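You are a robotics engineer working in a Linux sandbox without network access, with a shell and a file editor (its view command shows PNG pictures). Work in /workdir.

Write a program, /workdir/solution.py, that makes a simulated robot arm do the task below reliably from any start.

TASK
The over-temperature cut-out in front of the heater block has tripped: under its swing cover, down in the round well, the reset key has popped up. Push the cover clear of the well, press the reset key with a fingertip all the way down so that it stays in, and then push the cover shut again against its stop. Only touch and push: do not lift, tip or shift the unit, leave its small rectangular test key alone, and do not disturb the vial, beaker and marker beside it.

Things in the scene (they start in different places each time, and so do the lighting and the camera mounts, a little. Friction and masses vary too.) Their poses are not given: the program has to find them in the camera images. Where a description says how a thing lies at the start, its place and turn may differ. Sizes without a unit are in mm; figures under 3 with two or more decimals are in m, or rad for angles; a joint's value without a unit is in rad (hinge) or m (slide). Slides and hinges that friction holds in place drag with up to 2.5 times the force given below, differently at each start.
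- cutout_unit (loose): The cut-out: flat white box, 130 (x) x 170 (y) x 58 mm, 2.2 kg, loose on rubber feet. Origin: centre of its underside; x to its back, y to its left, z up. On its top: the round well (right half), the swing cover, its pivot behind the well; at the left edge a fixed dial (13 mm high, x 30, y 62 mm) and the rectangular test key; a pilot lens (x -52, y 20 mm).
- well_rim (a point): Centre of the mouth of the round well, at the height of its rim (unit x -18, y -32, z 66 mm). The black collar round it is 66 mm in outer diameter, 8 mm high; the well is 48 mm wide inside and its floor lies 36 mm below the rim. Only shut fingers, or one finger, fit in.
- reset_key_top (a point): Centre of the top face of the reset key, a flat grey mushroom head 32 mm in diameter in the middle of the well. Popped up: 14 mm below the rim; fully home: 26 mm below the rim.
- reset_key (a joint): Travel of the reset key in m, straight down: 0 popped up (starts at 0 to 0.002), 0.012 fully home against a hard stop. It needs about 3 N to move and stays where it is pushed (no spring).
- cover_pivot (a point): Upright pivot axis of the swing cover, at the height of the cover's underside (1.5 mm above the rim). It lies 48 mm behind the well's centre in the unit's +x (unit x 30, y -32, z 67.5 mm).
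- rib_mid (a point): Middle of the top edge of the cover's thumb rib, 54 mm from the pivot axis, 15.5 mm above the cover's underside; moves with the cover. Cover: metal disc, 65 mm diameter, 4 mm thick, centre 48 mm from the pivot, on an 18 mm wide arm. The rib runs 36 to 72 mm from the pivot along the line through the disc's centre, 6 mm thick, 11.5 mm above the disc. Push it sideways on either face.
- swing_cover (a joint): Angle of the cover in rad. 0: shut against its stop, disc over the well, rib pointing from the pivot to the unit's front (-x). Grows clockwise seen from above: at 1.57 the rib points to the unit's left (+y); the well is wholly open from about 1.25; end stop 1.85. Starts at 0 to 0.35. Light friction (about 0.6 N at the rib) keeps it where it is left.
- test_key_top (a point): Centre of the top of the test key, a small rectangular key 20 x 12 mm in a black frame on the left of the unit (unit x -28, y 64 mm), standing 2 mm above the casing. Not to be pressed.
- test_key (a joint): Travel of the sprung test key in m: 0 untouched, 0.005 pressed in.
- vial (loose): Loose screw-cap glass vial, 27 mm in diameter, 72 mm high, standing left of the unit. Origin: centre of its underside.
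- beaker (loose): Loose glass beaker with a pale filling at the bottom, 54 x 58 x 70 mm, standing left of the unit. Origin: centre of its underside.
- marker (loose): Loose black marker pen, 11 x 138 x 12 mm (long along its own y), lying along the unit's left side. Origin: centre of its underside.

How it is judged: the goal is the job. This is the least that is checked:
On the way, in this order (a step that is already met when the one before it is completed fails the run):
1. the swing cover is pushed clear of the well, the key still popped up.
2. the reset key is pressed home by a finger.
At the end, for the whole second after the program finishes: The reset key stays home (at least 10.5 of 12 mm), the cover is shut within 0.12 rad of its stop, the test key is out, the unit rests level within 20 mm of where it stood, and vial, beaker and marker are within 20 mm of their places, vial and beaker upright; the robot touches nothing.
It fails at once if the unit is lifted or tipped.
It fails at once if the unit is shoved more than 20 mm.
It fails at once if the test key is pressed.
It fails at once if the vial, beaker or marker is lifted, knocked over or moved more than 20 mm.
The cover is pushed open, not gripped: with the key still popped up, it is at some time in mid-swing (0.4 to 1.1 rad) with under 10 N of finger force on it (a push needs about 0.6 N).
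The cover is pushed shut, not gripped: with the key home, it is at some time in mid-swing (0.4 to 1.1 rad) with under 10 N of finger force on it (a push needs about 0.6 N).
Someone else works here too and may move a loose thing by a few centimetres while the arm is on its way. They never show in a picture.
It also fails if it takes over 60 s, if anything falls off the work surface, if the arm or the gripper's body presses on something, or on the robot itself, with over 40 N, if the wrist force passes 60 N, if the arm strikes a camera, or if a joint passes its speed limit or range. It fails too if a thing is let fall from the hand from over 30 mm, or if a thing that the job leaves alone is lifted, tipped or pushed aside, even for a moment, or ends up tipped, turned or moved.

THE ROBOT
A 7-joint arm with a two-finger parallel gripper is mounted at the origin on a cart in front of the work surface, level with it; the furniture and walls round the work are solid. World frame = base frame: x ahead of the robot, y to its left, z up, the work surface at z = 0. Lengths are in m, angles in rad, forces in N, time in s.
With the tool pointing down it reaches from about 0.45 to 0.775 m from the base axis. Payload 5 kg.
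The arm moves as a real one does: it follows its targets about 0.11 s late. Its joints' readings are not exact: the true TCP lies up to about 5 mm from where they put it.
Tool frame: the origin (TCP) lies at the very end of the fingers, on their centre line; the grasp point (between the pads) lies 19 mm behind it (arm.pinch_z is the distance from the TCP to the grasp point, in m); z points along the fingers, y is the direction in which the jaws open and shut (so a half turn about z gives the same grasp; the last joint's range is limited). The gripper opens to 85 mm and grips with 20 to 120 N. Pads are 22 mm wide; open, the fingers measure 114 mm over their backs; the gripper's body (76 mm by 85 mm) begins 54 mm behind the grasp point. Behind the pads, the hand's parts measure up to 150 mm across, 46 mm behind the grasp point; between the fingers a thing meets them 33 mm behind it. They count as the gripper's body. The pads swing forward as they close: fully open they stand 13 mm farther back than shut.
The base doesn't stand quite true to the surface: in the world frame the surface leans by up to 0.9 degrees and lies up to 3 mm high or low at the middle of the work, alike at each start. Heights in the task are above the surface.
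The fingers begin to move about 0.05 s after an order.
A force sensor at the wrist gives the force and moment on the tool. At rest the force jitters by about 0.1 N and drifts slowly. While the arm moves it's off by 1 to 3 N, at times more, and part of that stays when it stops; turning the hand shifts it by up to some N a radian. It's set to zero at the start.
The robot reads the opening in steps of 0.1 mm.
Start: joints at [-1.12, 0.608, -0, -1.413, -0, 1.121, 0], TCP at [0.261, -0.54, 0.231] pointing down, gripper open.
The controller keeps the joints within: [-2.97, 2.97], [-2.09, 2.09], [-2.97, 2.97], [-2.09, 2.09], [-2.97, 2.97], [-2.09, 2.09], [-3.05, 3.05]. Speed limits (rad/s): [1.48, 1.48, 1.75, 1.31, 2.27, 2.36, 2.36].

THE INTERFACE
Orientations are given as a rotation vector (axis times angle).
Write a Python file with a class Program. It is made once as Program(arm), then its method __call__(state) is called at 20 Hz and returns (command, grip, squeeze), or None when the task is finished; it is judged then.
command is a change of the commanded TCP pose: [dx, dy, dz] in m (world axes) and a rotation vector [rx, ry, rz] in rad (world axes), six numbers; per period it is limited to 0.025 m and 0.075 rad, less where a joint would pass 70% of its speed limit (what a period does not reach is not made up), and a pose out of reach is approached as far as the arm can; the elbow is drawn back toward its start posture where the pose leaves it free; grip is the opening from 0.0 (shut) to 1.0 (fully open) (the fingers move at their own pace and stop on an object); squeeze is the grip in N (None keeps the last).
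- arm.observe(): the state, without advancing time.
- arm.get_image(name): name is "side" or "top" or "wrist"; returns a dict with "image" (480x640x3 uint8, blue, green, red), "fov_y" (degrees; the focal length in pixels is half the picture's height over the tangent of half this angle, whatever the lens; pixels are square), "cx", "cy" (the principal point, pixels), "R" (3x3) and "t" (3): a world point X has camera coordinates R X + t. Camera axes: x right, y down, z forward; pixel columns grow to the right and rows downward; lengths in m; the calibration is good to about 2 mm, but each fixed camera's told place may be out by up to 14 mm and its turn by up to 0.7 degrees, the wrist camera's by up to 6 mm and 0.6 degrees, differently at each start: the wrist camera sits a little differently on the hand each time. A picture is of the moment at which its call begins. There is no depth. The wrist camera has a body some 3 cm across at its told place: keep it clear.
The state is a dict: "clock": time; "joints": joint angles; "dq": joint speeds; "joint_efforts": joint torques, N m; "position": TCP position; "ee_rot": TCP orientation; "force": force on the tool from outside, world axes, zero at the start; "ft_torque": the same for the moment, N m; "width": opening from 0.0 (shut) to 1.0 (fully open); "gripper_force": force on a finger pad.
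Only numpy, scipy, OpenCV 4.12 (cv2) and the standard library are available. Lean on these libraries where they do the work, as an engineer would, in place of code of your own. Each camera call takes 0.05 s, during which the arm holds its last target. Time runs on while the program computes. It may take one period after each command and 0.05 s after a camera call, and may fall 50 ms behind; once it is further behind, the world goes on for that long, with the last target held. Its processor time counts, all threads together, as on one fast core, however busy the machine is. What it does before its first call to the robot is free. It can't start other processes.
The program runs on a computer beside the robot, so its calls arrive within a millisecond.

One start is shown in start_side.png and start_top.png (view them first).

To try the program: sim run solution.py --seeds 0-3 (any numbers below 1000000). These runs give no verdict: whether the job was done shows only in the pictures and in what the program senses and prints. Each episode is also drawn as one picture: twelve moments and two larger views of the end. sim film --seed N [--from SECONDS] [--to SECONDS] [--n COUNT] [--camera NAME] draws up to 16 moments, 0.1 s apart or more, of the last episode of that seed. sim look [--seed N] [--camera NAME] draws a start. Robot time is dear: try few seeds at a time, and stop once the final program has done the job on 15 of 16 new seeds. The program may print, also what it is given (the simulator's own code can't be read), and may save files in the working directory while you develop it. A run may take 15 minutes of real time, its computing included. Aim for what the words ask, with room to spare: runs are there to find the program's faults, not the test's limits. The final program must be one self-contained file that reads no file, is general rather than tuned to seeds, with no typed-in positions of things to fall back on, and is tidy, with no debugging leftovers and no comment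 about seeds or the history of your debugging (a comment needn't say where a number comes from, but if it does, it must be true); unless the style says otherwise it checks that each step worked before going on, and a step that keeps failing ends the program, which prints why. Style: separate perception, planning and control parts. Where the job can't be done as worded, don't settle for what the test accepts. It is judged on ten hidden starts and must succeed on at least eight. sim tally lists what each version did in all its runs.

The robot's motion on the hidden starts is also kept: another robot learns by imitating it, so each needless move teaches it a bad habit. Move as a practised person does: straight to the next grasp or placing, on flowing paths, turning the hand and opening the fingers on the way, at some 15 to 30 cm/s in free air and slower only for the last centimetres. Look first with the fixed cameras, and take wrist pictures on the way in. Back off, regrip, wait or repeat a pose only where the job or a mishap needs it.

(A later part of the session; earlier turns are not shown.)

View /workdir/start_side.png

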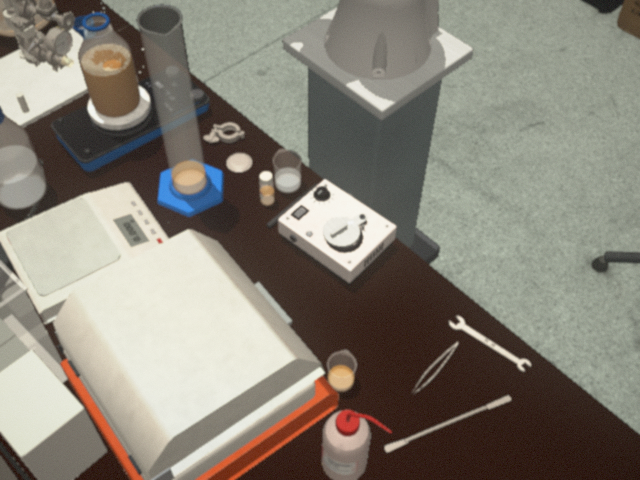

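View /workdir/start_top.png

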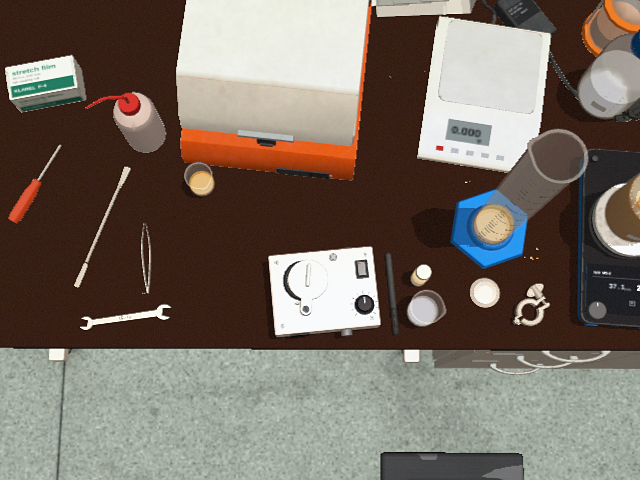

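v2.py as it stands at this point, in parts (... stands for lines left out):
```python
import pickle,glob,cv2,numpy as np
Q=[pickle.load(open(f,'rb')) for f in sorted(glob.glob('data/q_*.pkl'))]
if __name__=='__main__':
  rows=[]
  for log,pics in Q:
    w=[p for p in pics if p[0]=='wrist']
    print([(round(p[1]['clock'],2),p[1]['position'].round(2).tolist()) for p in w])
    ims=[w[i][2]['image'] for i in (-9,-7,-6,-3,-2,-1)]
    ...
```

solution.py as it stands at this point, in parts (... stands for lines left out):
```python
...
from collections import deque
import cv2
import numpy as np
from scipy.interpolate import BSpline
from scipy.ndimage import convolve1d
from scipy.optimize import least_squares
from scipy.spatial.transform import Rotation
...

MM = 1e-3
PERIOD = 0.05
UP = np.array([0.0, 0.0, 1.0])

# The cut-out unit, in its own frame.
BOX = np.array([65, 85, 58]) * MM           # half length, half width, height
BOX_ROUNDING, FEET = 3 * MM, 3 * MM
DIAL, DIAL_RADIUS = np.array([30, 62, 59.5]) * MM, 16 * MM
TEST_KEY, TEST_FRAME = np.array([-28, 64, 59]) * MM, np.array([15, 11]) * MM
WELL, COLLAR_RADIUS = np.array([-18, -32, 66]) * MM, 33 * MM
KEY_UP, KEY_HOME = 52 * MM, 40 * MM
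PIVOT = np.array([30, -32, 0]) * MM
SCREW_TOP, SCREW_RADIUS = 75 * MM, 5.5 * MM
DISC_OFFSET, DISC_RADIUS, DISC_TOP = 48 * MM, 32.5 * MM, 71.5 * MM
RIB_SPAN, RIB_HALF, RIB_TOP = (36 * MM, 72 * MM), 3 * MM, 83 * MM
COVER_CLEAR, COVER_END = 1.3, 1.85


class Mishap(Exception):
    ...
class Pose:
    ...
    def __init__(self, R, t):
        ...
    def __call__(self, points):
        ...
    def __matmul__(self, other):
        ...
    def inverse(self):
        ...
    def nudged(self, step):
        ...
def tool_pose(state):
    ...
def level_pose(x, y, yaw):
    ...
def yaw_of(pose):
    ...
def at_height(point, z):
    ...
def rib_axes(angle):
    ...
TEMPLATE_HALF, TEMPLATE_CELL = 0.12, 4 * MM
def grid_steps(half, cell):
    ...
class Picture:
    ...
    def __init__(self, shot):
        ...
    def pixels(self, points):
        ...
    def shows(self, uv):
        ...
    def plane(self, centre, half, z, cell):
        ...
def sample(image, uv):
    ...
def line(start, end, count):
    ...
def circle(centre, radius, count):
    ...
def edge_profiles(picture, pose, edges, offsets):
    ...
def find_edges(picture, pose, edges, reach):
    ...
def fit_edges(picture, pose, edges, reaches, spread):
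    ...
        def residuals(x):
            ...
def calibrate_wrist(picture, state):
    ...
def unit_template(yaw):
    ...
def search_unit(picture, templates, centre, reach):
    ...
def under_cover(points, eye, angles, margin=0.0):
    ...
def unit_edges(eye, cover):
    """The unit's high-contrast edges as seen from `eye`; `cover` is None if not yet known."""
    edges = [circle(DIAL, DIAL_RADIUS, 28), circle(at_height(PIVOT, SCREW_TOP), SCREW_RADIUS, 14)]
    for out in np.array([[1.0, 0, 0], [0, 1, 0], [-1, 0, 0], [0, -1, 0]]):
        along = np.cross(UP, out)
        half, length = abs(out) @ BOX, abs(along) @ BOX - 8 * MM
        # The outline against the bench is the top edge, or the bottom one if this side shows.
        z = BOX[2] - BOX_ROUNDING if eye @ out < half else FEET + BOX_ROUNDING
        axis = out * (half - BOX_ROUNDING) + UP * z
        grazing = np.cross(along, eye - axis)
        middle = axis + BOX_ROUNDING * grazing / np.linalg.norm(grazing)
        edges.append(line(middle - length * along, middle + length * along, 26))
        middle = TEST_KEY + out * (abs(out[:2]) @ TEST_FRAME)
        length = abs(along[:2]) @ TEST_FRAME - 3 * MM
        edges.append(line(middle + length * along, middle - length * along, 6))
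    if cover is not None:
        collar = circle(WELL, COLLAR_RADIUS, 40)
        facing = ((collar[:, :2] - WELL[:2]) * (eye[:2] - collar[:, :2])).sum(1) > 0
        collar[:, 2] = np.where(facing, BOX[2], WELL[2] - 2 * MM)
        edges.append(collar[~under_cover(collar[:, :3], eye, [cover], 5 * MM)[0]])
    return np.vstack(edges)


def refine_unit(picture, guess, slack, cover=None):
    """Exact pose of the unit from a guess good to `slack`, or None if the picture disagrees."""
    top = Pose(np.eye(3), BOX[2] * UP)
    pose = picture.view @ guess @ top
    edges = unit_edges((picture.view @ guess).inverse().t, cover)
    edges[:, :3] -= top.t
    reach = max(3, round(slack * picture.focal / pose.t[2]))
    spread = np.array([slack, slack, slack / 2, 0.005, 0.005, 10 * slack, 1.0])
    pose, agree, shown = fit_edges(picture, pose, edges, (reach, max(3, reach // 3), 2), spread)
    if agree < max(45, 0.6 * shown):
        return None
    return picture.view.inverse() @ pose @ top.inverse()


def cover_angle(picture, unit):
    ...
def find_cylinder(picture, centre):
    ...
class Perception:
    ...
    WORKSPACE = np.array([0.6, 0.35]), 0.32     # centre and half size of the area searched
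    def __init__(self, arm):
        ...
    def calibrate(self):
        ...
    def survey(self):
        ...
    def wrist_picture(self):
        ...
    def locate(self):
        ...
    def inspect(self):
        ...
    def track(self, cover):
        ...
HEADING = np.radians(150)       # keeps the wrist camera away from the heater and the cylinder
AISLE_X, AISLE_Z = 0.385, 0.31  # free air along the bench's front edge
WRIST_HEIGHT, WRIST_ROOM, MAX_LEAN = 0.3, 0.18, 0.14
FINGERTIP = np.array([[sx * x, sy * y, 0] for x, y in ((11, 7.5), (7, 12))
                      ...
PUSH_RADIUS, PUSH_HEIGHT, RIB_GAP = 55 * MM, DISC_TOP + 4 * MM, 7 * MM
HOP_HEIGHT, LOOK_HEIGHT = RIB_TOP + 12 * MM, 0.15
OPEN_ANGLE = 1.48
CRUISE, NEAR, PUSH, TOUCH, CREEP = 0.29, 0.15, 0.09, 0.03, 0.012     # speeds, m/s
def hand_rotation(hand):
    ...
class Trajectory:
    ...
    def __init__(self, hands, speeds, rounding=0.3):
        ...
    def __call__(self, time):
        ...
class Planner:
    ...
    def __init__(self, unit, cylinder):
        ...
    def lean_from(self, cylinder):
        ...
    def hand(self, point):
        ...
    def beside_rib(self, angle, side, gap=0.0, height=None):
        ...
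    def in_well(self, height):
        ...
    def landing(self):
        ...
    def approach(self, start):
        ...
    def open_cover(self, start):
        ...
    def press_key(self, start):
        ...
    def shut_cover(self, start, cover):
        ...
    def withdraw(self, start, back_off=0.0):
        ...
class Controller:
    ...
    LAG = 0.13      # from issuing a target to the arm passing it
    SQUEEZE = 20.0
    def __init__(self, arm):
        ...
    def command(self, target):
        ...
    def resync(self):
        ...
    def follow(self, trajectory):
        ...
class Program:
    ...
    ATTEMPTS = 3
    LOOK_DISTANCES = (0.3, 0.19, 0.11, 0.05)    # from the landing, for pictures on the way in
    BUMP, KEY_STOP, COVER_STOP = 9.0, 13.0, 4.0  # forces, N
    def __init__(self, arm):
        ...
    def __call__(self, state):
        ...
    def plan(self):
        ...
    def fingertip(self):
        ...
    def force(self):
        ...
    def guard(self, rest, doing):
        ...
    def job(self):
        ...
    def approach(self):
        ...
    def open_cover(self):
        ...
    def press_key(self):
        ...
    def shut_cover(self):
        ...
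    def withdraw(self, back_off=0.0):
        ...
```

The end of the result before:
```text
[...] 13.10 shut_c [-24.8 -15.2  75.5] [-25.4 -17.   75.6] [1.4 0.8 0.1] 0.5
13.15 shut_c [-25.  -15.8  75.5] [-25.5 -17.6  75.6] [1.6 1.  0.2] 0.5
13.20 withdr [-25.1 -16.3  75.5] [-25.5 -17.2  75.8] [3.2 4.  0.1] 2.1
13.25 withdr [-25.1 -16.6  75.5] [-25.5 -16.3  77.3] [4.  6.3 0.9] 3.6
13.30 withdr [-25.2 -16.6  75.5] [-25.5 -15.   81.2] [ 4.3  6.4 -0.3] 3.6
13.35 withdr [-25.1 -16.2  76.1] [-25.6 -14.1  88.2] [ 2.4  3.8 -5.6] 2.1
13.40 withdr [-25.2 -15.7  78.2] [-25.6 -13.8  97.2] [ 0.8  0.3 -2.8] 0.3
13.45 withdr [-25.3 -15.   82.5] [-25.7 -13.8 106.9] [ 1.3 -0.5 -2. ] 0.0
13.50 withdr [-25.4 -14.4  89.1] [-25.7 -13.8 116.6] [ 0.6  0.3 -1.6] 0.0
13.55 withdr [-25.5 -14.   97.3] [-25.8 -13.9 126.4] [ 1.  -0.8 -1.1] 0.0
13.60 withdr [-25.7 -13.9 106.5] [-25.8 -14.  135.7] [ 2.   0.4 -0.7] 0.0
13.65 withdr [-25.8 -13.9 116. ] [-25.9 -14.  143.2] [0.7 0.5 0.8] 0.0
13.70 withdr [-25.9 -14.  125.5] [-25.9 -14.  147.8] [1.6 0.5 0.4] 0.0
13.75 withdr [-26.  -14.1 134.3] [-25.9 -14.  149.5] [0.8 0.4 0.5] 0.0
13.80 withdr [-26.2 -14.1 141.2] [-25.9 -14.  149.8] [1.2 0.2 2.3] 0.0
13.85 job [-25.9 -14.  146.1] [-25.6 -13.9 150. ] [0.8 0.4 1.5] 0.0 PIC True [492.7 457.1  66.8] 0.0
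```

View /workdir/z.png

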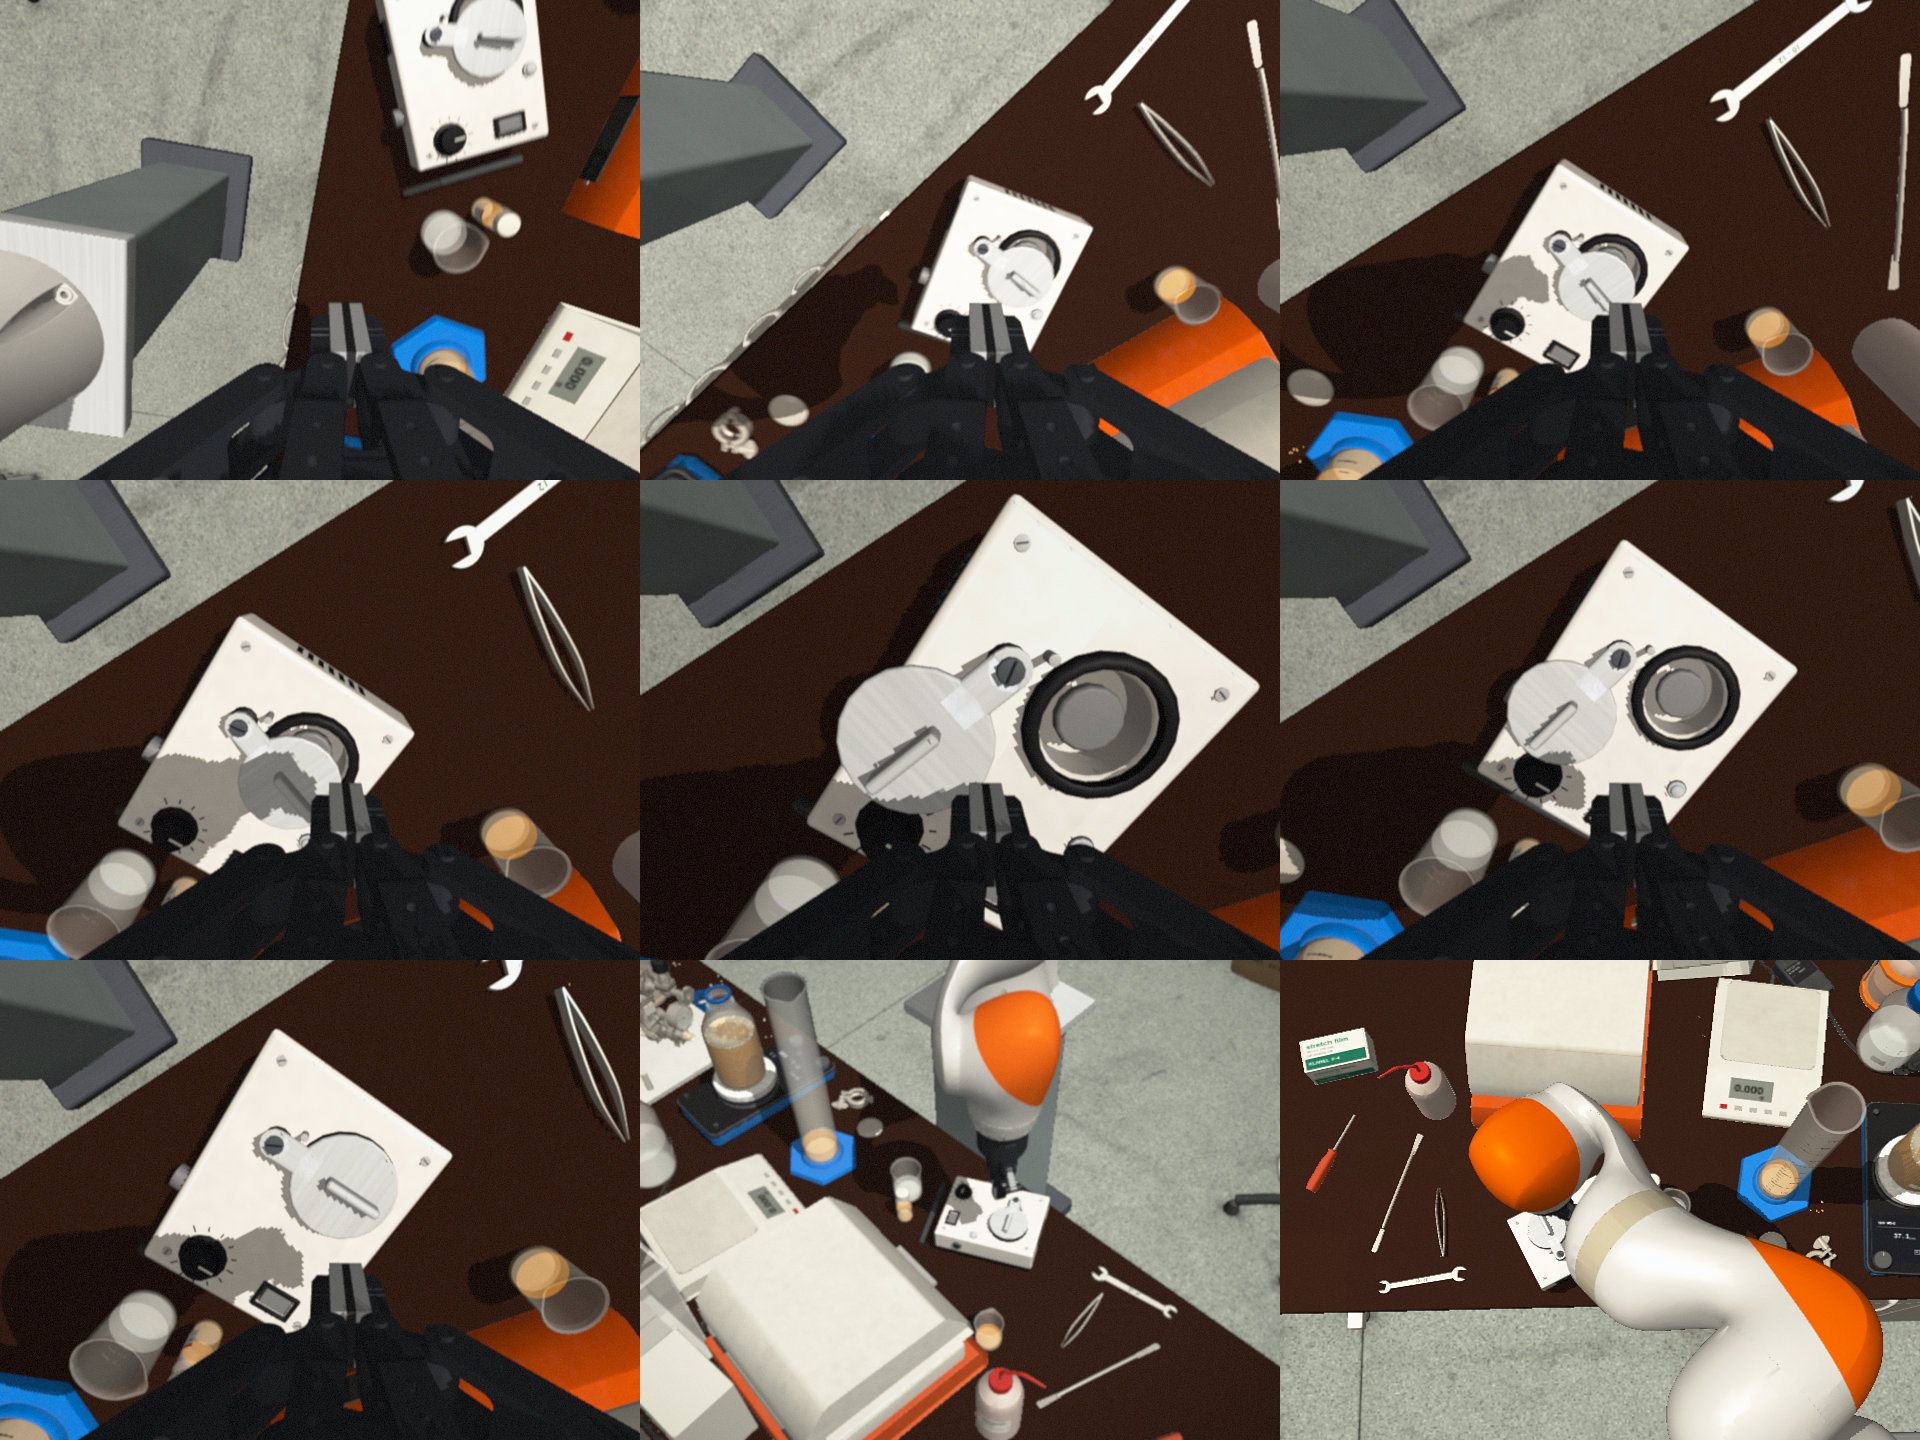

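```bash
cd /workdir; cat > ov.py <<'E'
import pickle,sys
from solution import *
import solution as S
np.set_printoptions(suppress=True,linewidth=200)
class Arm:
    def observe(s):return s.st
    def get_image(s,n):return s.d[n]
def load(f):
    log,pics=pickle.load(open(f,'rb'))
    a=Arm();a.st=pics[0][1];a.d={n:s for n,_,s in pics[:2]};p=Perception(a);p.calibrate();p.survey()
    return log,pics,a,p
def draw(pic,U,cover=None,k=3,size=300):
    pose=pic.view@U;E=unit_edges(pose.inverse().t,cover);f,n,sh,st=find_edges(pic,pose,E,4);uv=pic.pixels(pose(E[:,:3]))
    im=cv2.resize(cv2.LUT(pic.colour,(255*(np.arange(256)/255)**.7).astype(np.uint8)),None,fx=k,fy=k,interpolation=cv2.INTER_CUBIC)
    for a,b,c,d in zip(uv,f,sh,st):
        if c:
            cv2.circle(im,tuple(((a+.5)*k).astype(int)),2,(0,0,255),-1)
            if d:cv2.circle(im,tuple(((b+.5)*k).astype(int)),2,(0,255,0),-1)
    c=(pic.pixels(pose([0,0,.05]))+.5)*k
    return cv2.getRectSubPix(im,(size*k,size*k),tuple(map(float,c)))
if __name__=='__main__':
    log,pics,a,p=load('data/%s.pkl'%sys.argv[1]);ims=[]
    for n,st,sh in pics[2:]:
        if n!='wrist':continue
        a.st=st;a.d={n:sh};pic=p.locate();print(p.confirmed,(p.unit(WELL)*1e3).round(1),Rotation.from_matrix(p.unit.R).as_euler('ZYX',degrees=True).round(2))
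        ims.append(draw(pic,p.unit))
    i=list(map(int,sys.argv[2:6]))
    cv2.imwrite('z.png',np.vstack([np.hstack([ims[i[0]],ims[i[1]]]),np.hstack([ims[i[2]],ims[i[3]]])]))
E
python3 ov.py r_5026_4189 2 3 4 6
```

View /workdir/z.png

```text
True [497.  458.8  63.6] [-154.04    0.49    0.13]
True [494.3 459.3  65.3] [-153.43    0.2     0.04]
True [493.5 457.3  62.7] [-153.64    0.19    0.19]
True [492.1 456.5  62.8] [-153.51    0.07    0.29]
True [491.7 456.4  66.6] [-153.59    0.47   -0.31]
True [492.5 457.1  67. ] [-153.59    0.32   -0.34]
True [492.7 457.1  66.8] [-153.59    0.21   -0.2 ]
```

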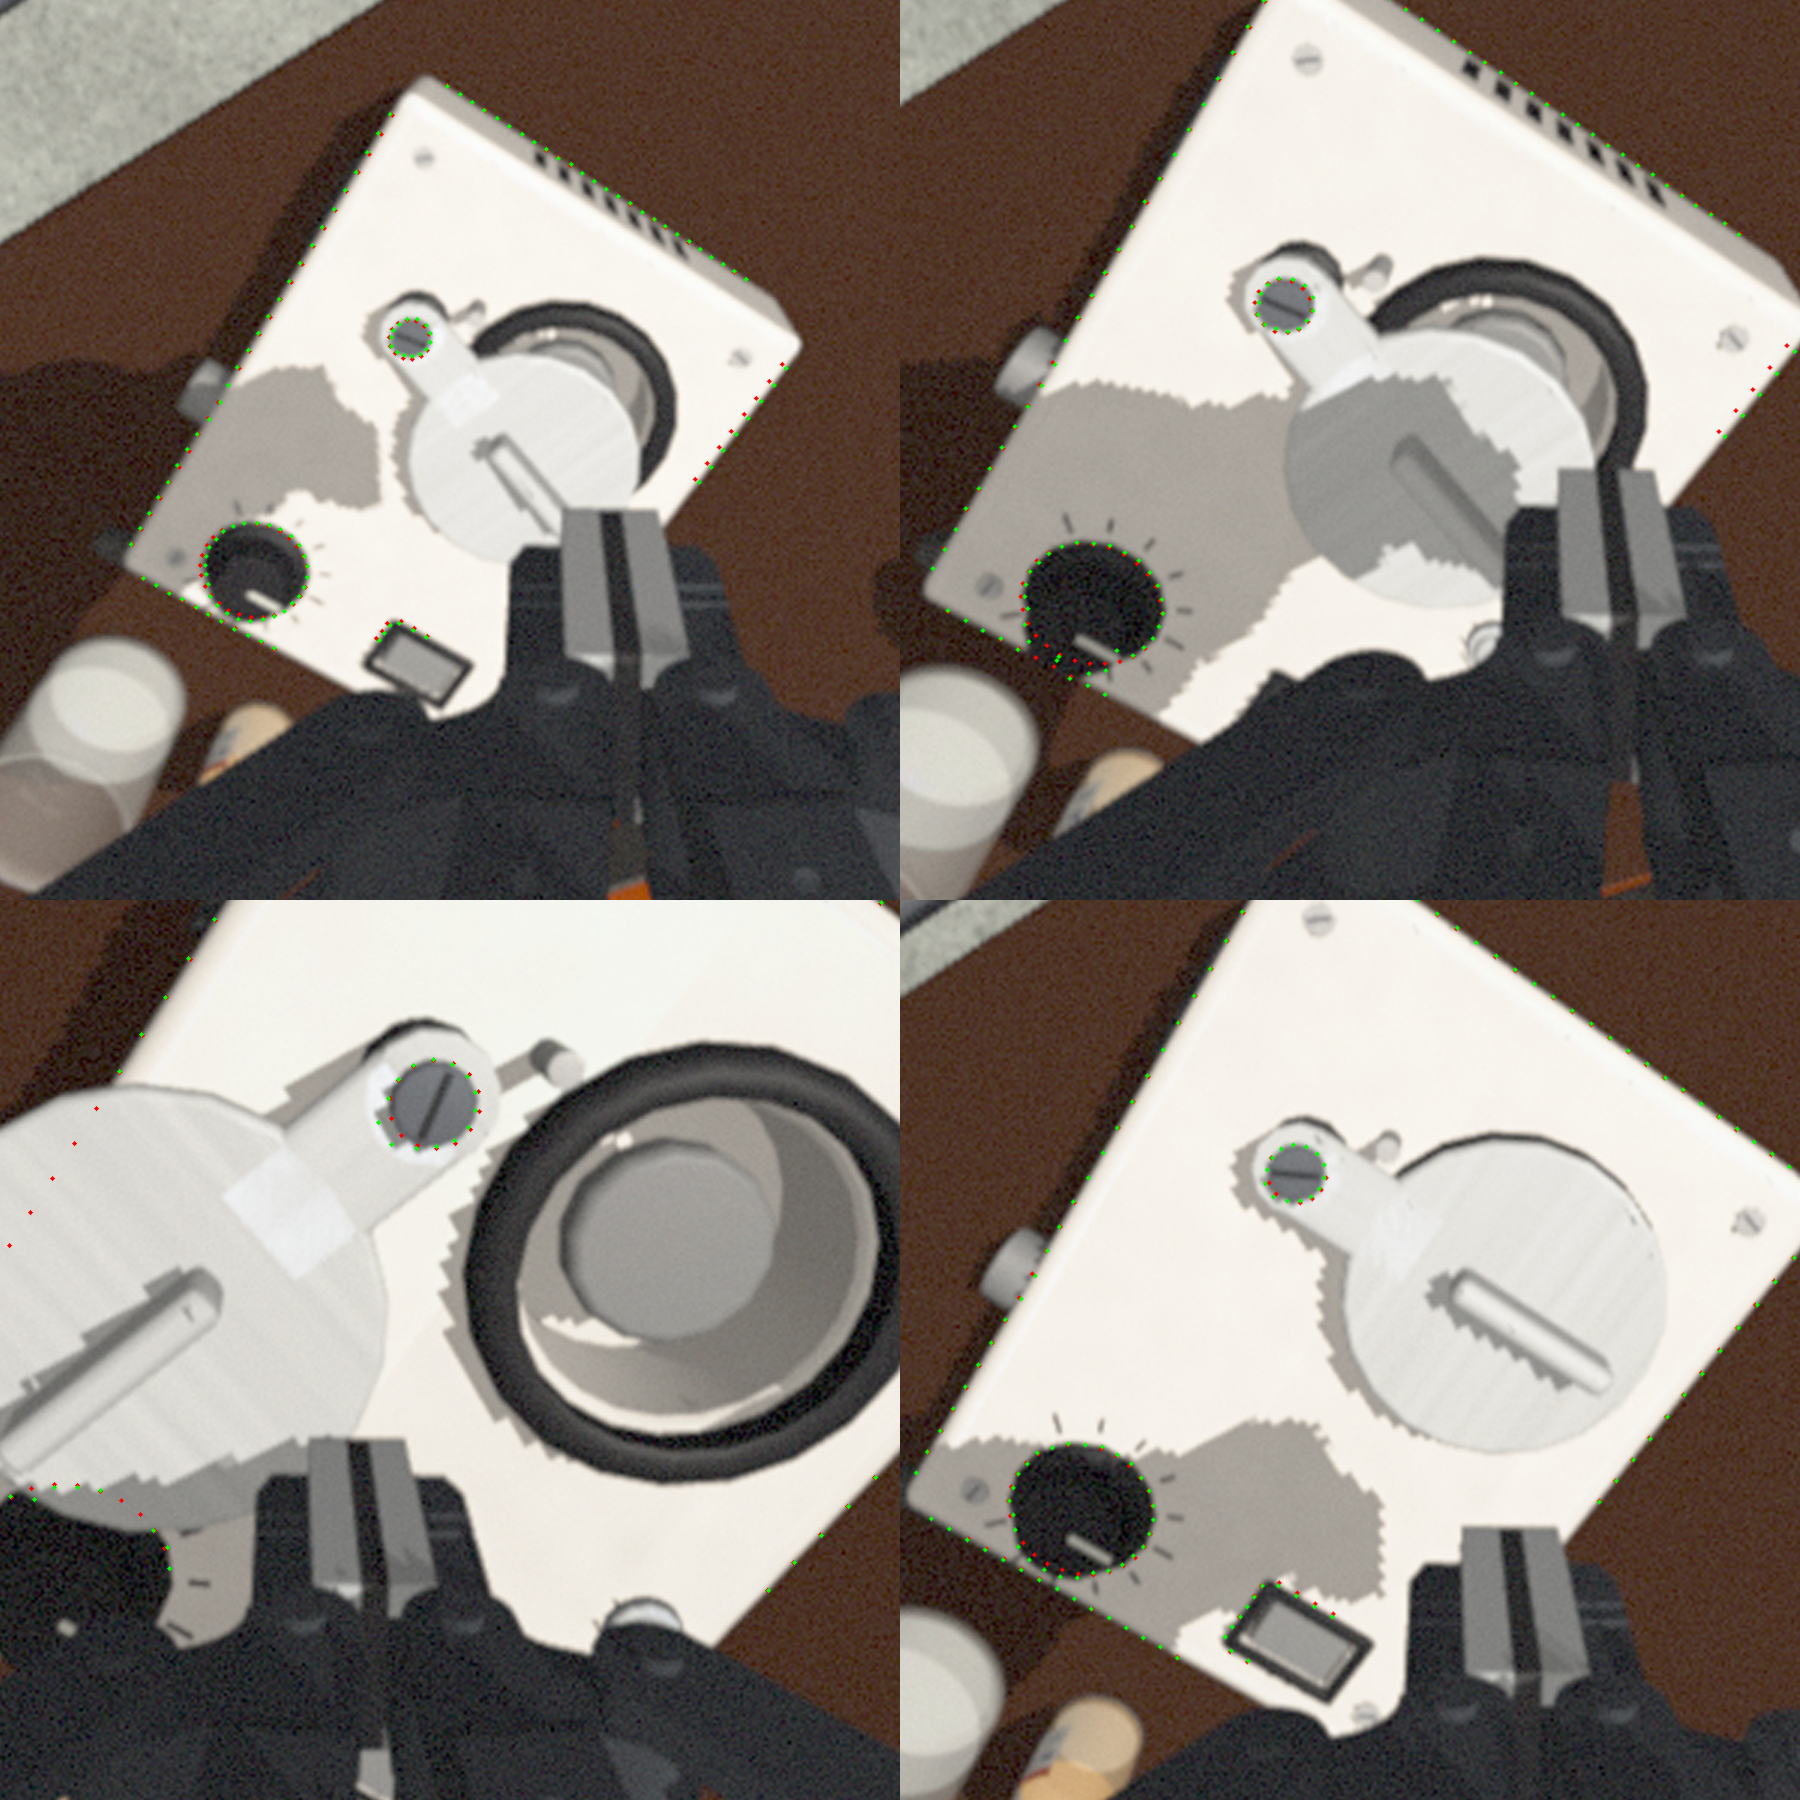

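```bash
cd /workdir; cat > bun.py <<'E'
from ov import *
import glob
from scipy.sparse import lil_matrix
items=[]
for f in sorted(glob.glob('data/q_*.pkl'))+sorted(glob.glob('data/r_*.pkl')):
    log,pics,a,p=load(f);w=[x for x in pics if x[0]=='wrist' and x[1]['clock']>2 and x[1]['position'][2]<.29 and x[1]['position'][1]>.1]
    a.st=w[-1][1];a.d={'wrist':w[-1][2]};p.locate();U=p.unit
    if not p.confirmed: continue
    for n,st,sh in w:
        a.st=st;a.d={n:sh};pic=p.wrist_picture();u=refine_unit(pic,U,.004)
        if u is not None: items.append((pic,u,cover_angle(pic,u)))
print(len(items),[round(i[2],2) for i in items])
names='round zb dial_z dial_r key_x key_y key_z key_a key_b scr_z scr_r col_r col_z col_z0 k1 dialx dialy'.split()
g0=np.array([3,6,59.5,16,-28,64,59,15,11,75,5.5,33,64,58,0,30,62.])
def edges(g,eye):
    G=g*MM;E=[circle([G[15],G[16],G[2]],G[3],28),circle(at_height(PIVOT,G[9]),G[10],14)];lab=[0]*28+[1]*14
    for out in np.array([[1.0, 0, 0], [0, 1, 0], [-1, 0, 0], [0, -1, 0]]):
        along = np.cross(UP, out);half, length = abs(out) @ BOX, abs(along) @ BOX - 8 * MM
        top=eye @ out < half;z = BOX[2] - G[0] if top else G[1]
        axis = out * (half - G[0]) + UP * z;gr = np.cross(along, eye - axis)
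        m = axis + G[0] * gr / np.linalg.norm(gr);E.append(line(m - length * along, m + length * along, 26));lab+=[2 if top else 3]*26
        m = G[4:7] + out * (abs(out[:2]) @ G[7:9]);length = abs(along[:2]) @ G[7:9] - 3 * MM
        E.append(line(m + length * along, m - length * along, 6));lab+=[4]*6
    c = circle(WELL, G[11], 40);facing = ((c[:, :2] - WELL[:2]) * (eye[:2] - c[:, :2])).sum(1) > 0
    c[:, 2] = np.where(facing, G[13], G[12]);E.append(c);lab+=[5]*40
    return np.vstack(E),np.array(lab)
N=len(items);ng=len(g0);x=np.r_[g0,np.zeros(7*N)]
for it in range(3):
    M=[]
    for i,(pic,u,cov) in enumerate(items):
        pose=(pic.view@u).nudged(x[ng+7*i:ng+7*i+7]*1e-3);eye=(pic.view@u).inverse().t;E,lab=edges(x[:ng],eye)
        f,n,sh,st=find_edges(pic,pose,E,3);use=sh&st&~under_cover(E[:,:3],eye,[cov],.004)[0];M.append((f[use],n[use],use,eye,lab[use]))
    def res(x):
        R=[]
        for i,((pic,u,cov),(f,n,use,eye,lab)) in enumerate(zip(items,M)):
            y=x[ng+7*i:ng+7*i+7];P=(pic.view@u).nudged(y*1e-3)(edges(x[:ng],eye)[0][use,:3]);q=P[:,:2]/P[:,2:]
            uv=pic.focal*q*(1+x[14]*1e-2*(q**2).sum(1)[:,None])+pic.centre
            R.append(np.r_[((uv-f)*n).sum(1)-y[6],y[3:5]/10])
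        return np.r_[np.concatenate(R),(x[:ng]-g0)/5]
    rows=np.cumsum([0]+[len(m[0])+2 for m in M]);J=lil_matrix((rows[-1]+ng,len(x)));J[:,:ng]=1
    for i in range(N):J[rows[i]:rows[i+1],ng+7*i:ng+7*i+7]=1
    r=least_squares(res,x,jac_sparsity=J,loss='cauchy',f_scale=.4,max_nfev=25,x_scale='jac');x=r.x
print({k:round(float(v),2) for k,v in zip(names,x)})
lab=np.concatenate([np.r_[m[4],-1,-1] for m in M]);print([(k,(lab==k).sum(),np.median(abs(r.fun[:-ng][lab==k])).round(2)) for k in range(6)])
for i,(pic,u,cov) in enumerate(items):
    y=x[ng+7*i:ng+7*i+7];U=u.nudged(y*1e-3);print((pic.view.inverse().t[2]).round(2),(U(WELL)*1e3).round(1),Rotation.from_matrix(U.R).as_euler('ZYX',degrees=True).round(2),y[6].round(2))
E
time python3 bun.py
```

```text
18 [np.float64(0.04), np.float64(0.03), np.float64(0.04), np.float64(0.04), np.float64(0.04), np.float64(0.04), np.float64(0.32), np.float64(0.33), np.float64(0.32), np.float64(0.32), np.float64(0.34), np.float64(0.33), np.float64(0.3), np.float64(0.33), np.float64(0.33), np.float64(1.86), np.float64(1.77), np.float64(0.0)]
{'round': 3.01, 'zb': 14.5, 'dial_z': 59.31, 'dial_r': 16.03, 'key_x': -27.98, 'key_y': 63.84, 'key_z': 59.6, 'key_a': 14.99, 'key_b': 10.19, 'scr_z': 74.18, 'scr_r': 5.45, 'col_r': 32.31, 'col_z': 62.97, 'col_z0': 59.96, 'k1': 0.63, 'dialx': 29.89, 'dialy': 61.91}
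[(0, np.int64(437), np.float64(0.21)), (1, np.int64(168), np.float64(0.18)), (2, np.int64(1074), np.float64(0.09)), (3, np.int64(338), np.float64(0.15)), (4, np.int64(206), np.float64(0.09)), (5, np.int64(253), np.float64(0.13))]
0.41 [543.4 281.8  63. ] [ 5.72 -1.12 -0.22] 0.12
0.38 [542.9 282.   65.4] [ 5.75 -0.58 -0.73] 0.12
0.35 [542.7 282.1  65.7] [ 5.77 -0.38 -0.48] 0.09
0.34 [542.9 281.9  65.8] [ 5.79 -0.27 -0.41] 0.11
0.3 [542.5 281.7  65.8] [ 5.77 -0.4  -0.39] 0.08
0.26 [542.2 281.7  65.9] [ 5.77 -0.44 -0.34] 0.01
0.42 [493.5 458.6  66. ] [-153.6     0.84   -0.27] 0.36
0.38 [493.  458.3  66.3] [-153.51    0.73   -0.58] 0.35
0.36 [492.8 457.9  66.4] [-153.54    0.51   -0.77] 0.33
0.34 [492.9 457.5  66.8] [-153.6     0.55   -0.73] 0.26
0.3 [492.7 457.1  66.7] [-153.59    0.49   -0.73] 0.23
0.27 [492.4 456.8  66.8] [-153.6     0.56   -0.51] 0.15
0.41 [493.2 459.3  65.8] [-153.37    0.93   -0.16] 0.51
0.36 [492.9 458.2  64.8] [-153.61    0.72   -0.08] 0.32
0.28 [492.1 457.2  63.7] [-153.54    0.2    -0.02] 0.28
0.21 [491.7 456.2  66.6] [-153.61    0.5    -0.39] 0.07
0.28 [492.5 456.9  67.1] [-153.58    0.5    -0.61] 0.22
0.29 [492.6 457.1  67. ] [-153.58    0.39   -0.37] 0.15

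real	0m43.315s
user	0m43.622s
sys	0m0.276s
```

```bash
cd /workdir; python3 - <<'E'
s=open('solution.py').read()
s=s.replace("BOX_ROUNDING, FEET = 3 * MM, 3 * MM","BOX_ROUNDING, PLINTH = 3 * MM, 11.5 * MM     # the white casing stands on a dark plinth").replace("FEET + ","PLINTH + ")
s=s.replace("np.array([-28, 64, 59]) * MM, np.array([15, 11])","np.array([-28, 64, 59.5]) * MM, np.array([15, 10.2])").replace("75 * MM, 5.5 * MM","74.2 * MM, 5.5 * MM").replace("* MM, 33 * MM","* MM, 32.4 * MM")
s=s.replace("np.where(facing, BOX[2], WELL[2] - 2 * MM)","np.where(facing, BOX[2] + 2 * MM, WELL[2] - 3 * MM)")
s=s.replace("(reach, max(3, reach // 3), 2)","(reach, max(3, reach // 2), max(3, reach // 3), 3)")
open('solution.py','w').write(s)
E
python3 ov.py r_5026_4189 2 3 4 6; sed -i 's/g0=np.array(.*/g0=np.array([3,14.5,59.5,16,-28,64,59.5,15,10.2,74.2,5.5,32.4,63,60,0,30,62.])/' bun.py; python3 bun.py
```

View /workdir/z.png

```text
True [495.3 458.8  65.7] [-153.81    0.53    0.18]
True [493.6 459.7  65.8] [-153.42    0.26   -0.09]
True [492.9 458.3  64.7] [-153.57    0.19   -0.08]
True [492.  457.4  64.7] [-153.57    0.17   -0.07]
True [491.7 456.3  66.6] [-153.58    0.44   -0.37]
True [492.5 457.1  67.1] [-153.57    0.26   -0.41]
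True [492.6 457.2  67. ] [-153.57    0.17   -0.28]
18 [np.float64(0.03), np.float64(0.04), np.float64(0.04), np.float64(0.04), np.float64(0.04), np.float64(0.06), np.float64(0.32), np.float64(0.34), np.float64(0.32), np.float64(0.32), np.float64(0.33), np.float64(0.33), np.float64(0.3), np.float64(0.33), np.float64(0.33), np.float64(1.86), np.float64(1.77), np.float64(0.0)]
{'round': 2.94, 'zb': 18.26, 'dial_z': 59.17, 'dial_r': 16.0, 'key_x': -27.93, 'key_y': 63.91, 'key_z': 59.57, 'key_a': 14.94, 'key_b': 10.14, 'scr_z': 73.99, 'scr_r': 5.43, 'col_r': 32.26, 'col_z': 62.94, 'col_z0': 59.83, 'k1': 0.5, 'dialx': 29.9, 'dialy': 61.97}
[(0, np.int64(437), np.float64(0.2)), (1, np.int64(168), np.float64(0.18)), (2, np.int64(1075), np.float64(0.08)), (3, np.int64(338), np.float64(0.12)), (4, np.int64(206), np.float64(0.08)), (5, np.int64(252), np.float64(0.13))]
0.41 [542.9 281.7  65.2] [ 5.76 -0.48 -0.17] 0.09
0.38 [542.6 281.9  65.8] [ 5.75 -0.33 -0.3 ] 0.1
0.35 [542.5 282.   66. ] [ 5.77 -0.19 -0.13] 0.06
0.34 [542.7 281.7  66. ] [ 5.79 -0.16 -0.13] 0.08
0.3 [542.4 281.6  66. ] [ 5.79 -0.25 -0.09] 0.05
0.26 [542.  281.5  66. ] [ 5.79 -0.26 -0.01] -0.03
0.42 [493.4 458.7  66.3] [-153.57    0.72   -0.38] 0.34
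0.38 [493.  458.4  66.4] [-153.5     0.66   -0.64] 0.31
0.36 [492.8 458.   66.6] [-153.53    0.46   -0.84] 0.29
0.34 [492.9 457.5  66.9] [-153.58    0.51   -0.8 ] 0.21
0.3 [492.7 457.1  66.8] [-153.58    0.44   -0.77] 0.18
0.27 [492.4 456.8  66.9] [-153.59    0.52   -0.55] 0.1
0.41 [493.  459.4  66.1] [-153.3     0.75   -0.55] 0.55
0.36 [492.8 458.5  65.5] [-153.56    0.47   -0.41] 0.35
0.28 [491.9 457.6  65.2] [-153.57    0.44   -0.36] 0.25
0.21 [491.6 456.2  66.7] [-153.6     0.47   -0.44] -0.02
0.28 [492.5 456.9  67.2] [-153.57    0.45   -0.67] 0.16
0.29 [492.6 457.1  67.1] [-153.58    0.31   -0.41] 0.1
```

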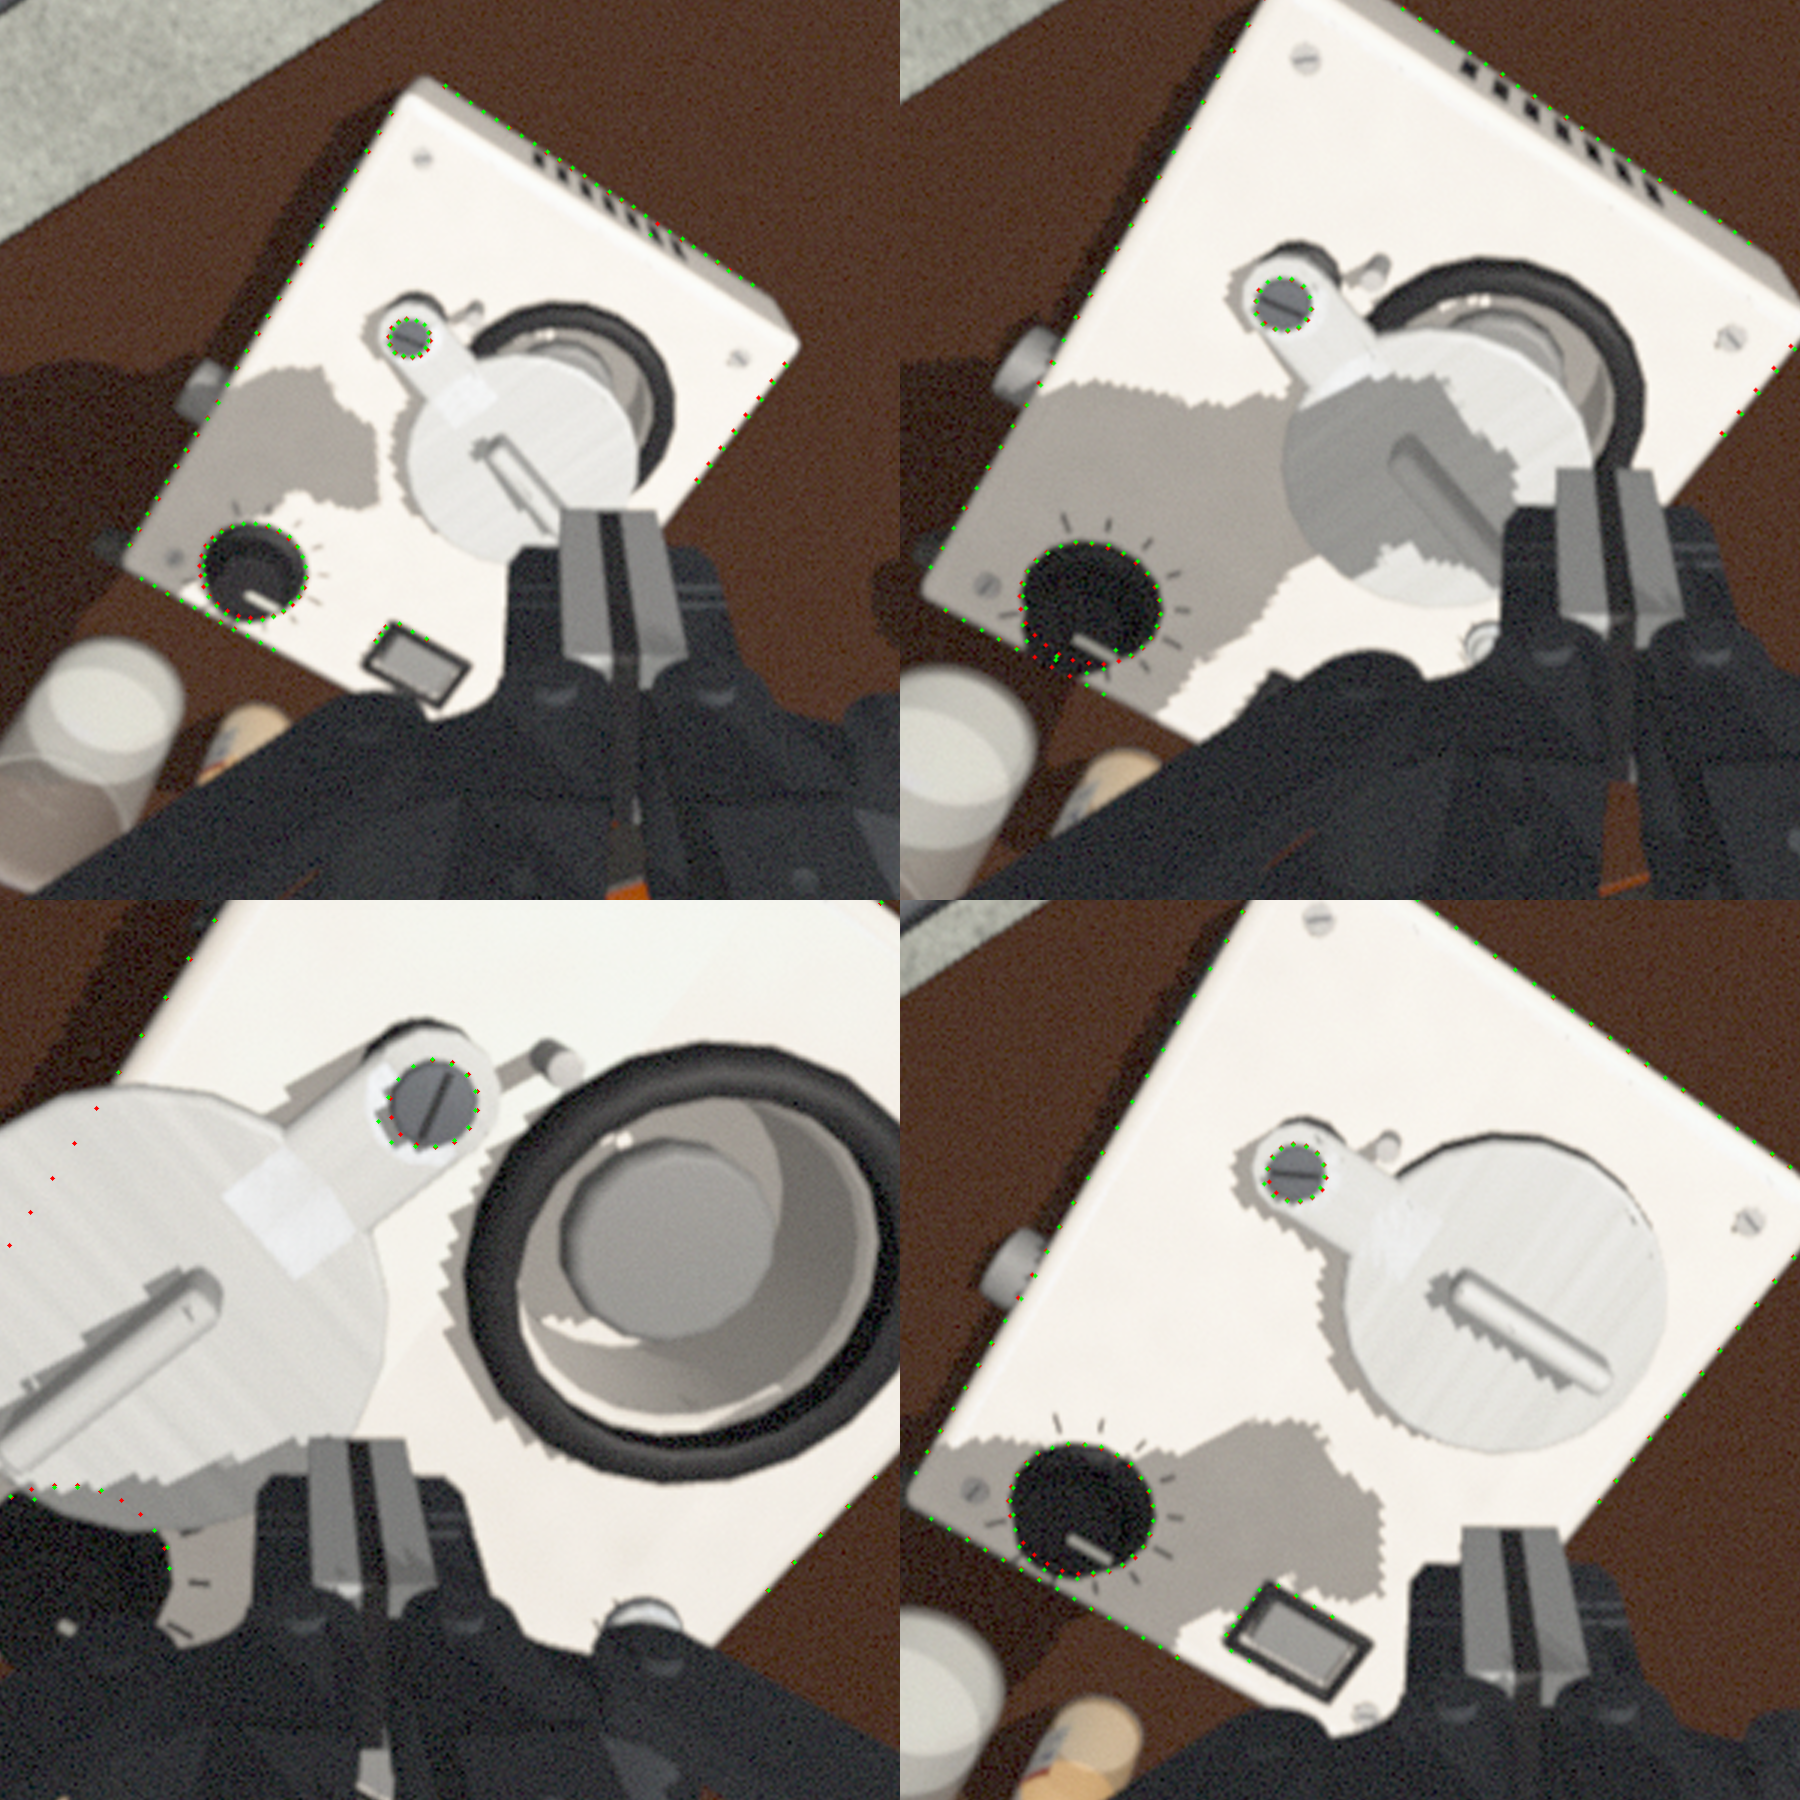

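```bash
cd /workdir; sed -i 's/g0=np.array(\[3,14.5/g0=np.array([3,21/; s/(x\[:ng\]-g0)\/5/(x[:ng]-g0)\/20/' bun.py; sed -i 's/11.5 \* MM  /18 * MM  /' solution.py; python3 bun.py; python3 ov.py r_5026_4189 2 3 4 6
python3 - <<'E'
import sys;sys.path.insert(0,'.')
from ov import *
import glob
log,pics,a,p=load(sorted(glob.glob('data/q_*'))[0]);w=[x for x in pics if x[0]=='wrist']
log,pics2,a,p=load('data/r_5026_4189.pkl')
Z=lambda im:cv2.resize(cv2.LUT(im,(255*(np.arange(256)/255)**.5).astype(np.uint8)),None,fx=4,fy=4,interpolation=cv2.INTER_CUBIC)
cv2.imwrite('z.png',np.hstack([Z(w[-8][2]['image'][20:240,360:580]),Z(pics2[-2][2]['image'][190:410,250:470])]))
E
```

View /workdir/z.png

```text
18 [np.float64(0.03), np.float64(0.04), np.float64(0.04), np.float64(0.04), np.float64(0.04), np.float64(0.06), np.float64(0.34), np.float64(0.34), np.float64(0.32), np.float64(0.32), np.float64(0.33), np.float64(0.33), np.float64(0.3), np.float64(0.34), np.float64(0.34), np.float64(1.86), np.float64(1.77), np.float64(0.0)]
{'round': 2.99, 'zb': 20.25, 'dial_z': 59.01, 'dial_r': 15.97, 'key_x': -27.92, 'key_y': 63.96, 'key_z': 59.41, 'key_a': 14.89, 'key_b': 10.1, 'scr_z': 74.03, 'scr_r': 5.41, 'col_r': 32.22, 'col_z': 62.9, 'col_z0': 59.82, 'k1': 0.51, 'dialx': 29.88, 'dialy': 62.01}
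[(0, np.int64(436), np.float64(0.2)), (1, np.int64(168), np.float64(0.18)), (2, np.int64(1077), np.float64(0.08)), (3, np.int64(338), np.float64(0.12)), (4, np.int64(206), np.float64(0.08)), (5, np.int64(252), np.float64(0.13))]
0.41 [542.5 281.7  66.4] [ 5.78 -0.12 -0.  ] 0.05
0.38 [542.4 281.8  66.2] [ 5.77 -0.08  0.05] 0.08
0.35 [542.4 281.9  66.2] [ 5.77 -0.02  0.12] 0.03
0.34 [542.6 281.6  66.2] [ 5.79 -0.03  0.08] 0.05
0.3 [542.3 281.5  66.1] [ 5.8  -0.1   0.13] 0.01
0.26 [542.  281.4  66.1] [ 5.81 -0.1   0.21] -0.08
0.42 [493.3 458.7  66.6] [-153.53    0.66   -0.45] 0.34
0.38 [493.  458.4  66.5] [-153.51    0.65   -0.63] 0.29
0.36 [492.8 458.   66.7] [-153.52    0.47   -0.84] 0.26
0.34 [492.9 457.6  67. ] [-153.58    0.51   -0.79] 0.19
0.3 [492.6 457.1  66.9] [-153.58    0.46   -0.76] 0.13
0.27 [492.4 456.8  67. ] [-153.59    0.53   -0.54] 0.06
0.41 [492.8 459.5  66.7] [-153.28    0.6    -0.76] 0.56
0.36 [492.6 458.6  65.9] [-153.53    0.26   -0.61] 0.35
0.28 [491.8 457.8  65.6] [-153.57    0.39   -0.45] 0.25
0.21 [491.6 456.2  66.8] [-153.6     0.48   -0.44] -0.08
0.28 [492.4 456.9  67.4] [-153.57    0.47   -0.67] 0.12
0.29 [492.6 457.1  67.2] [-153.58    0.32   -0.41] 0.07
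True [494.3 458.7  67.3] [-153.65    0.36    0.12]
True [493.3 460.7  66.3] [-153.2     0.16   -0.17]
True [492.4 459.   66.1] [-153.51    0.11   -0.24]
True [491.7 458.2  65.8] [-153.55    0.15   -0.24]
True [491.7 456.3  66.6] [-153.57    0.44   -0.37]
True [492.5 457.1  67.1] [-153.57    0.27   -0.41]
True [492.6 457.2  67. ] [-153.57    0.17   -0.28]
```

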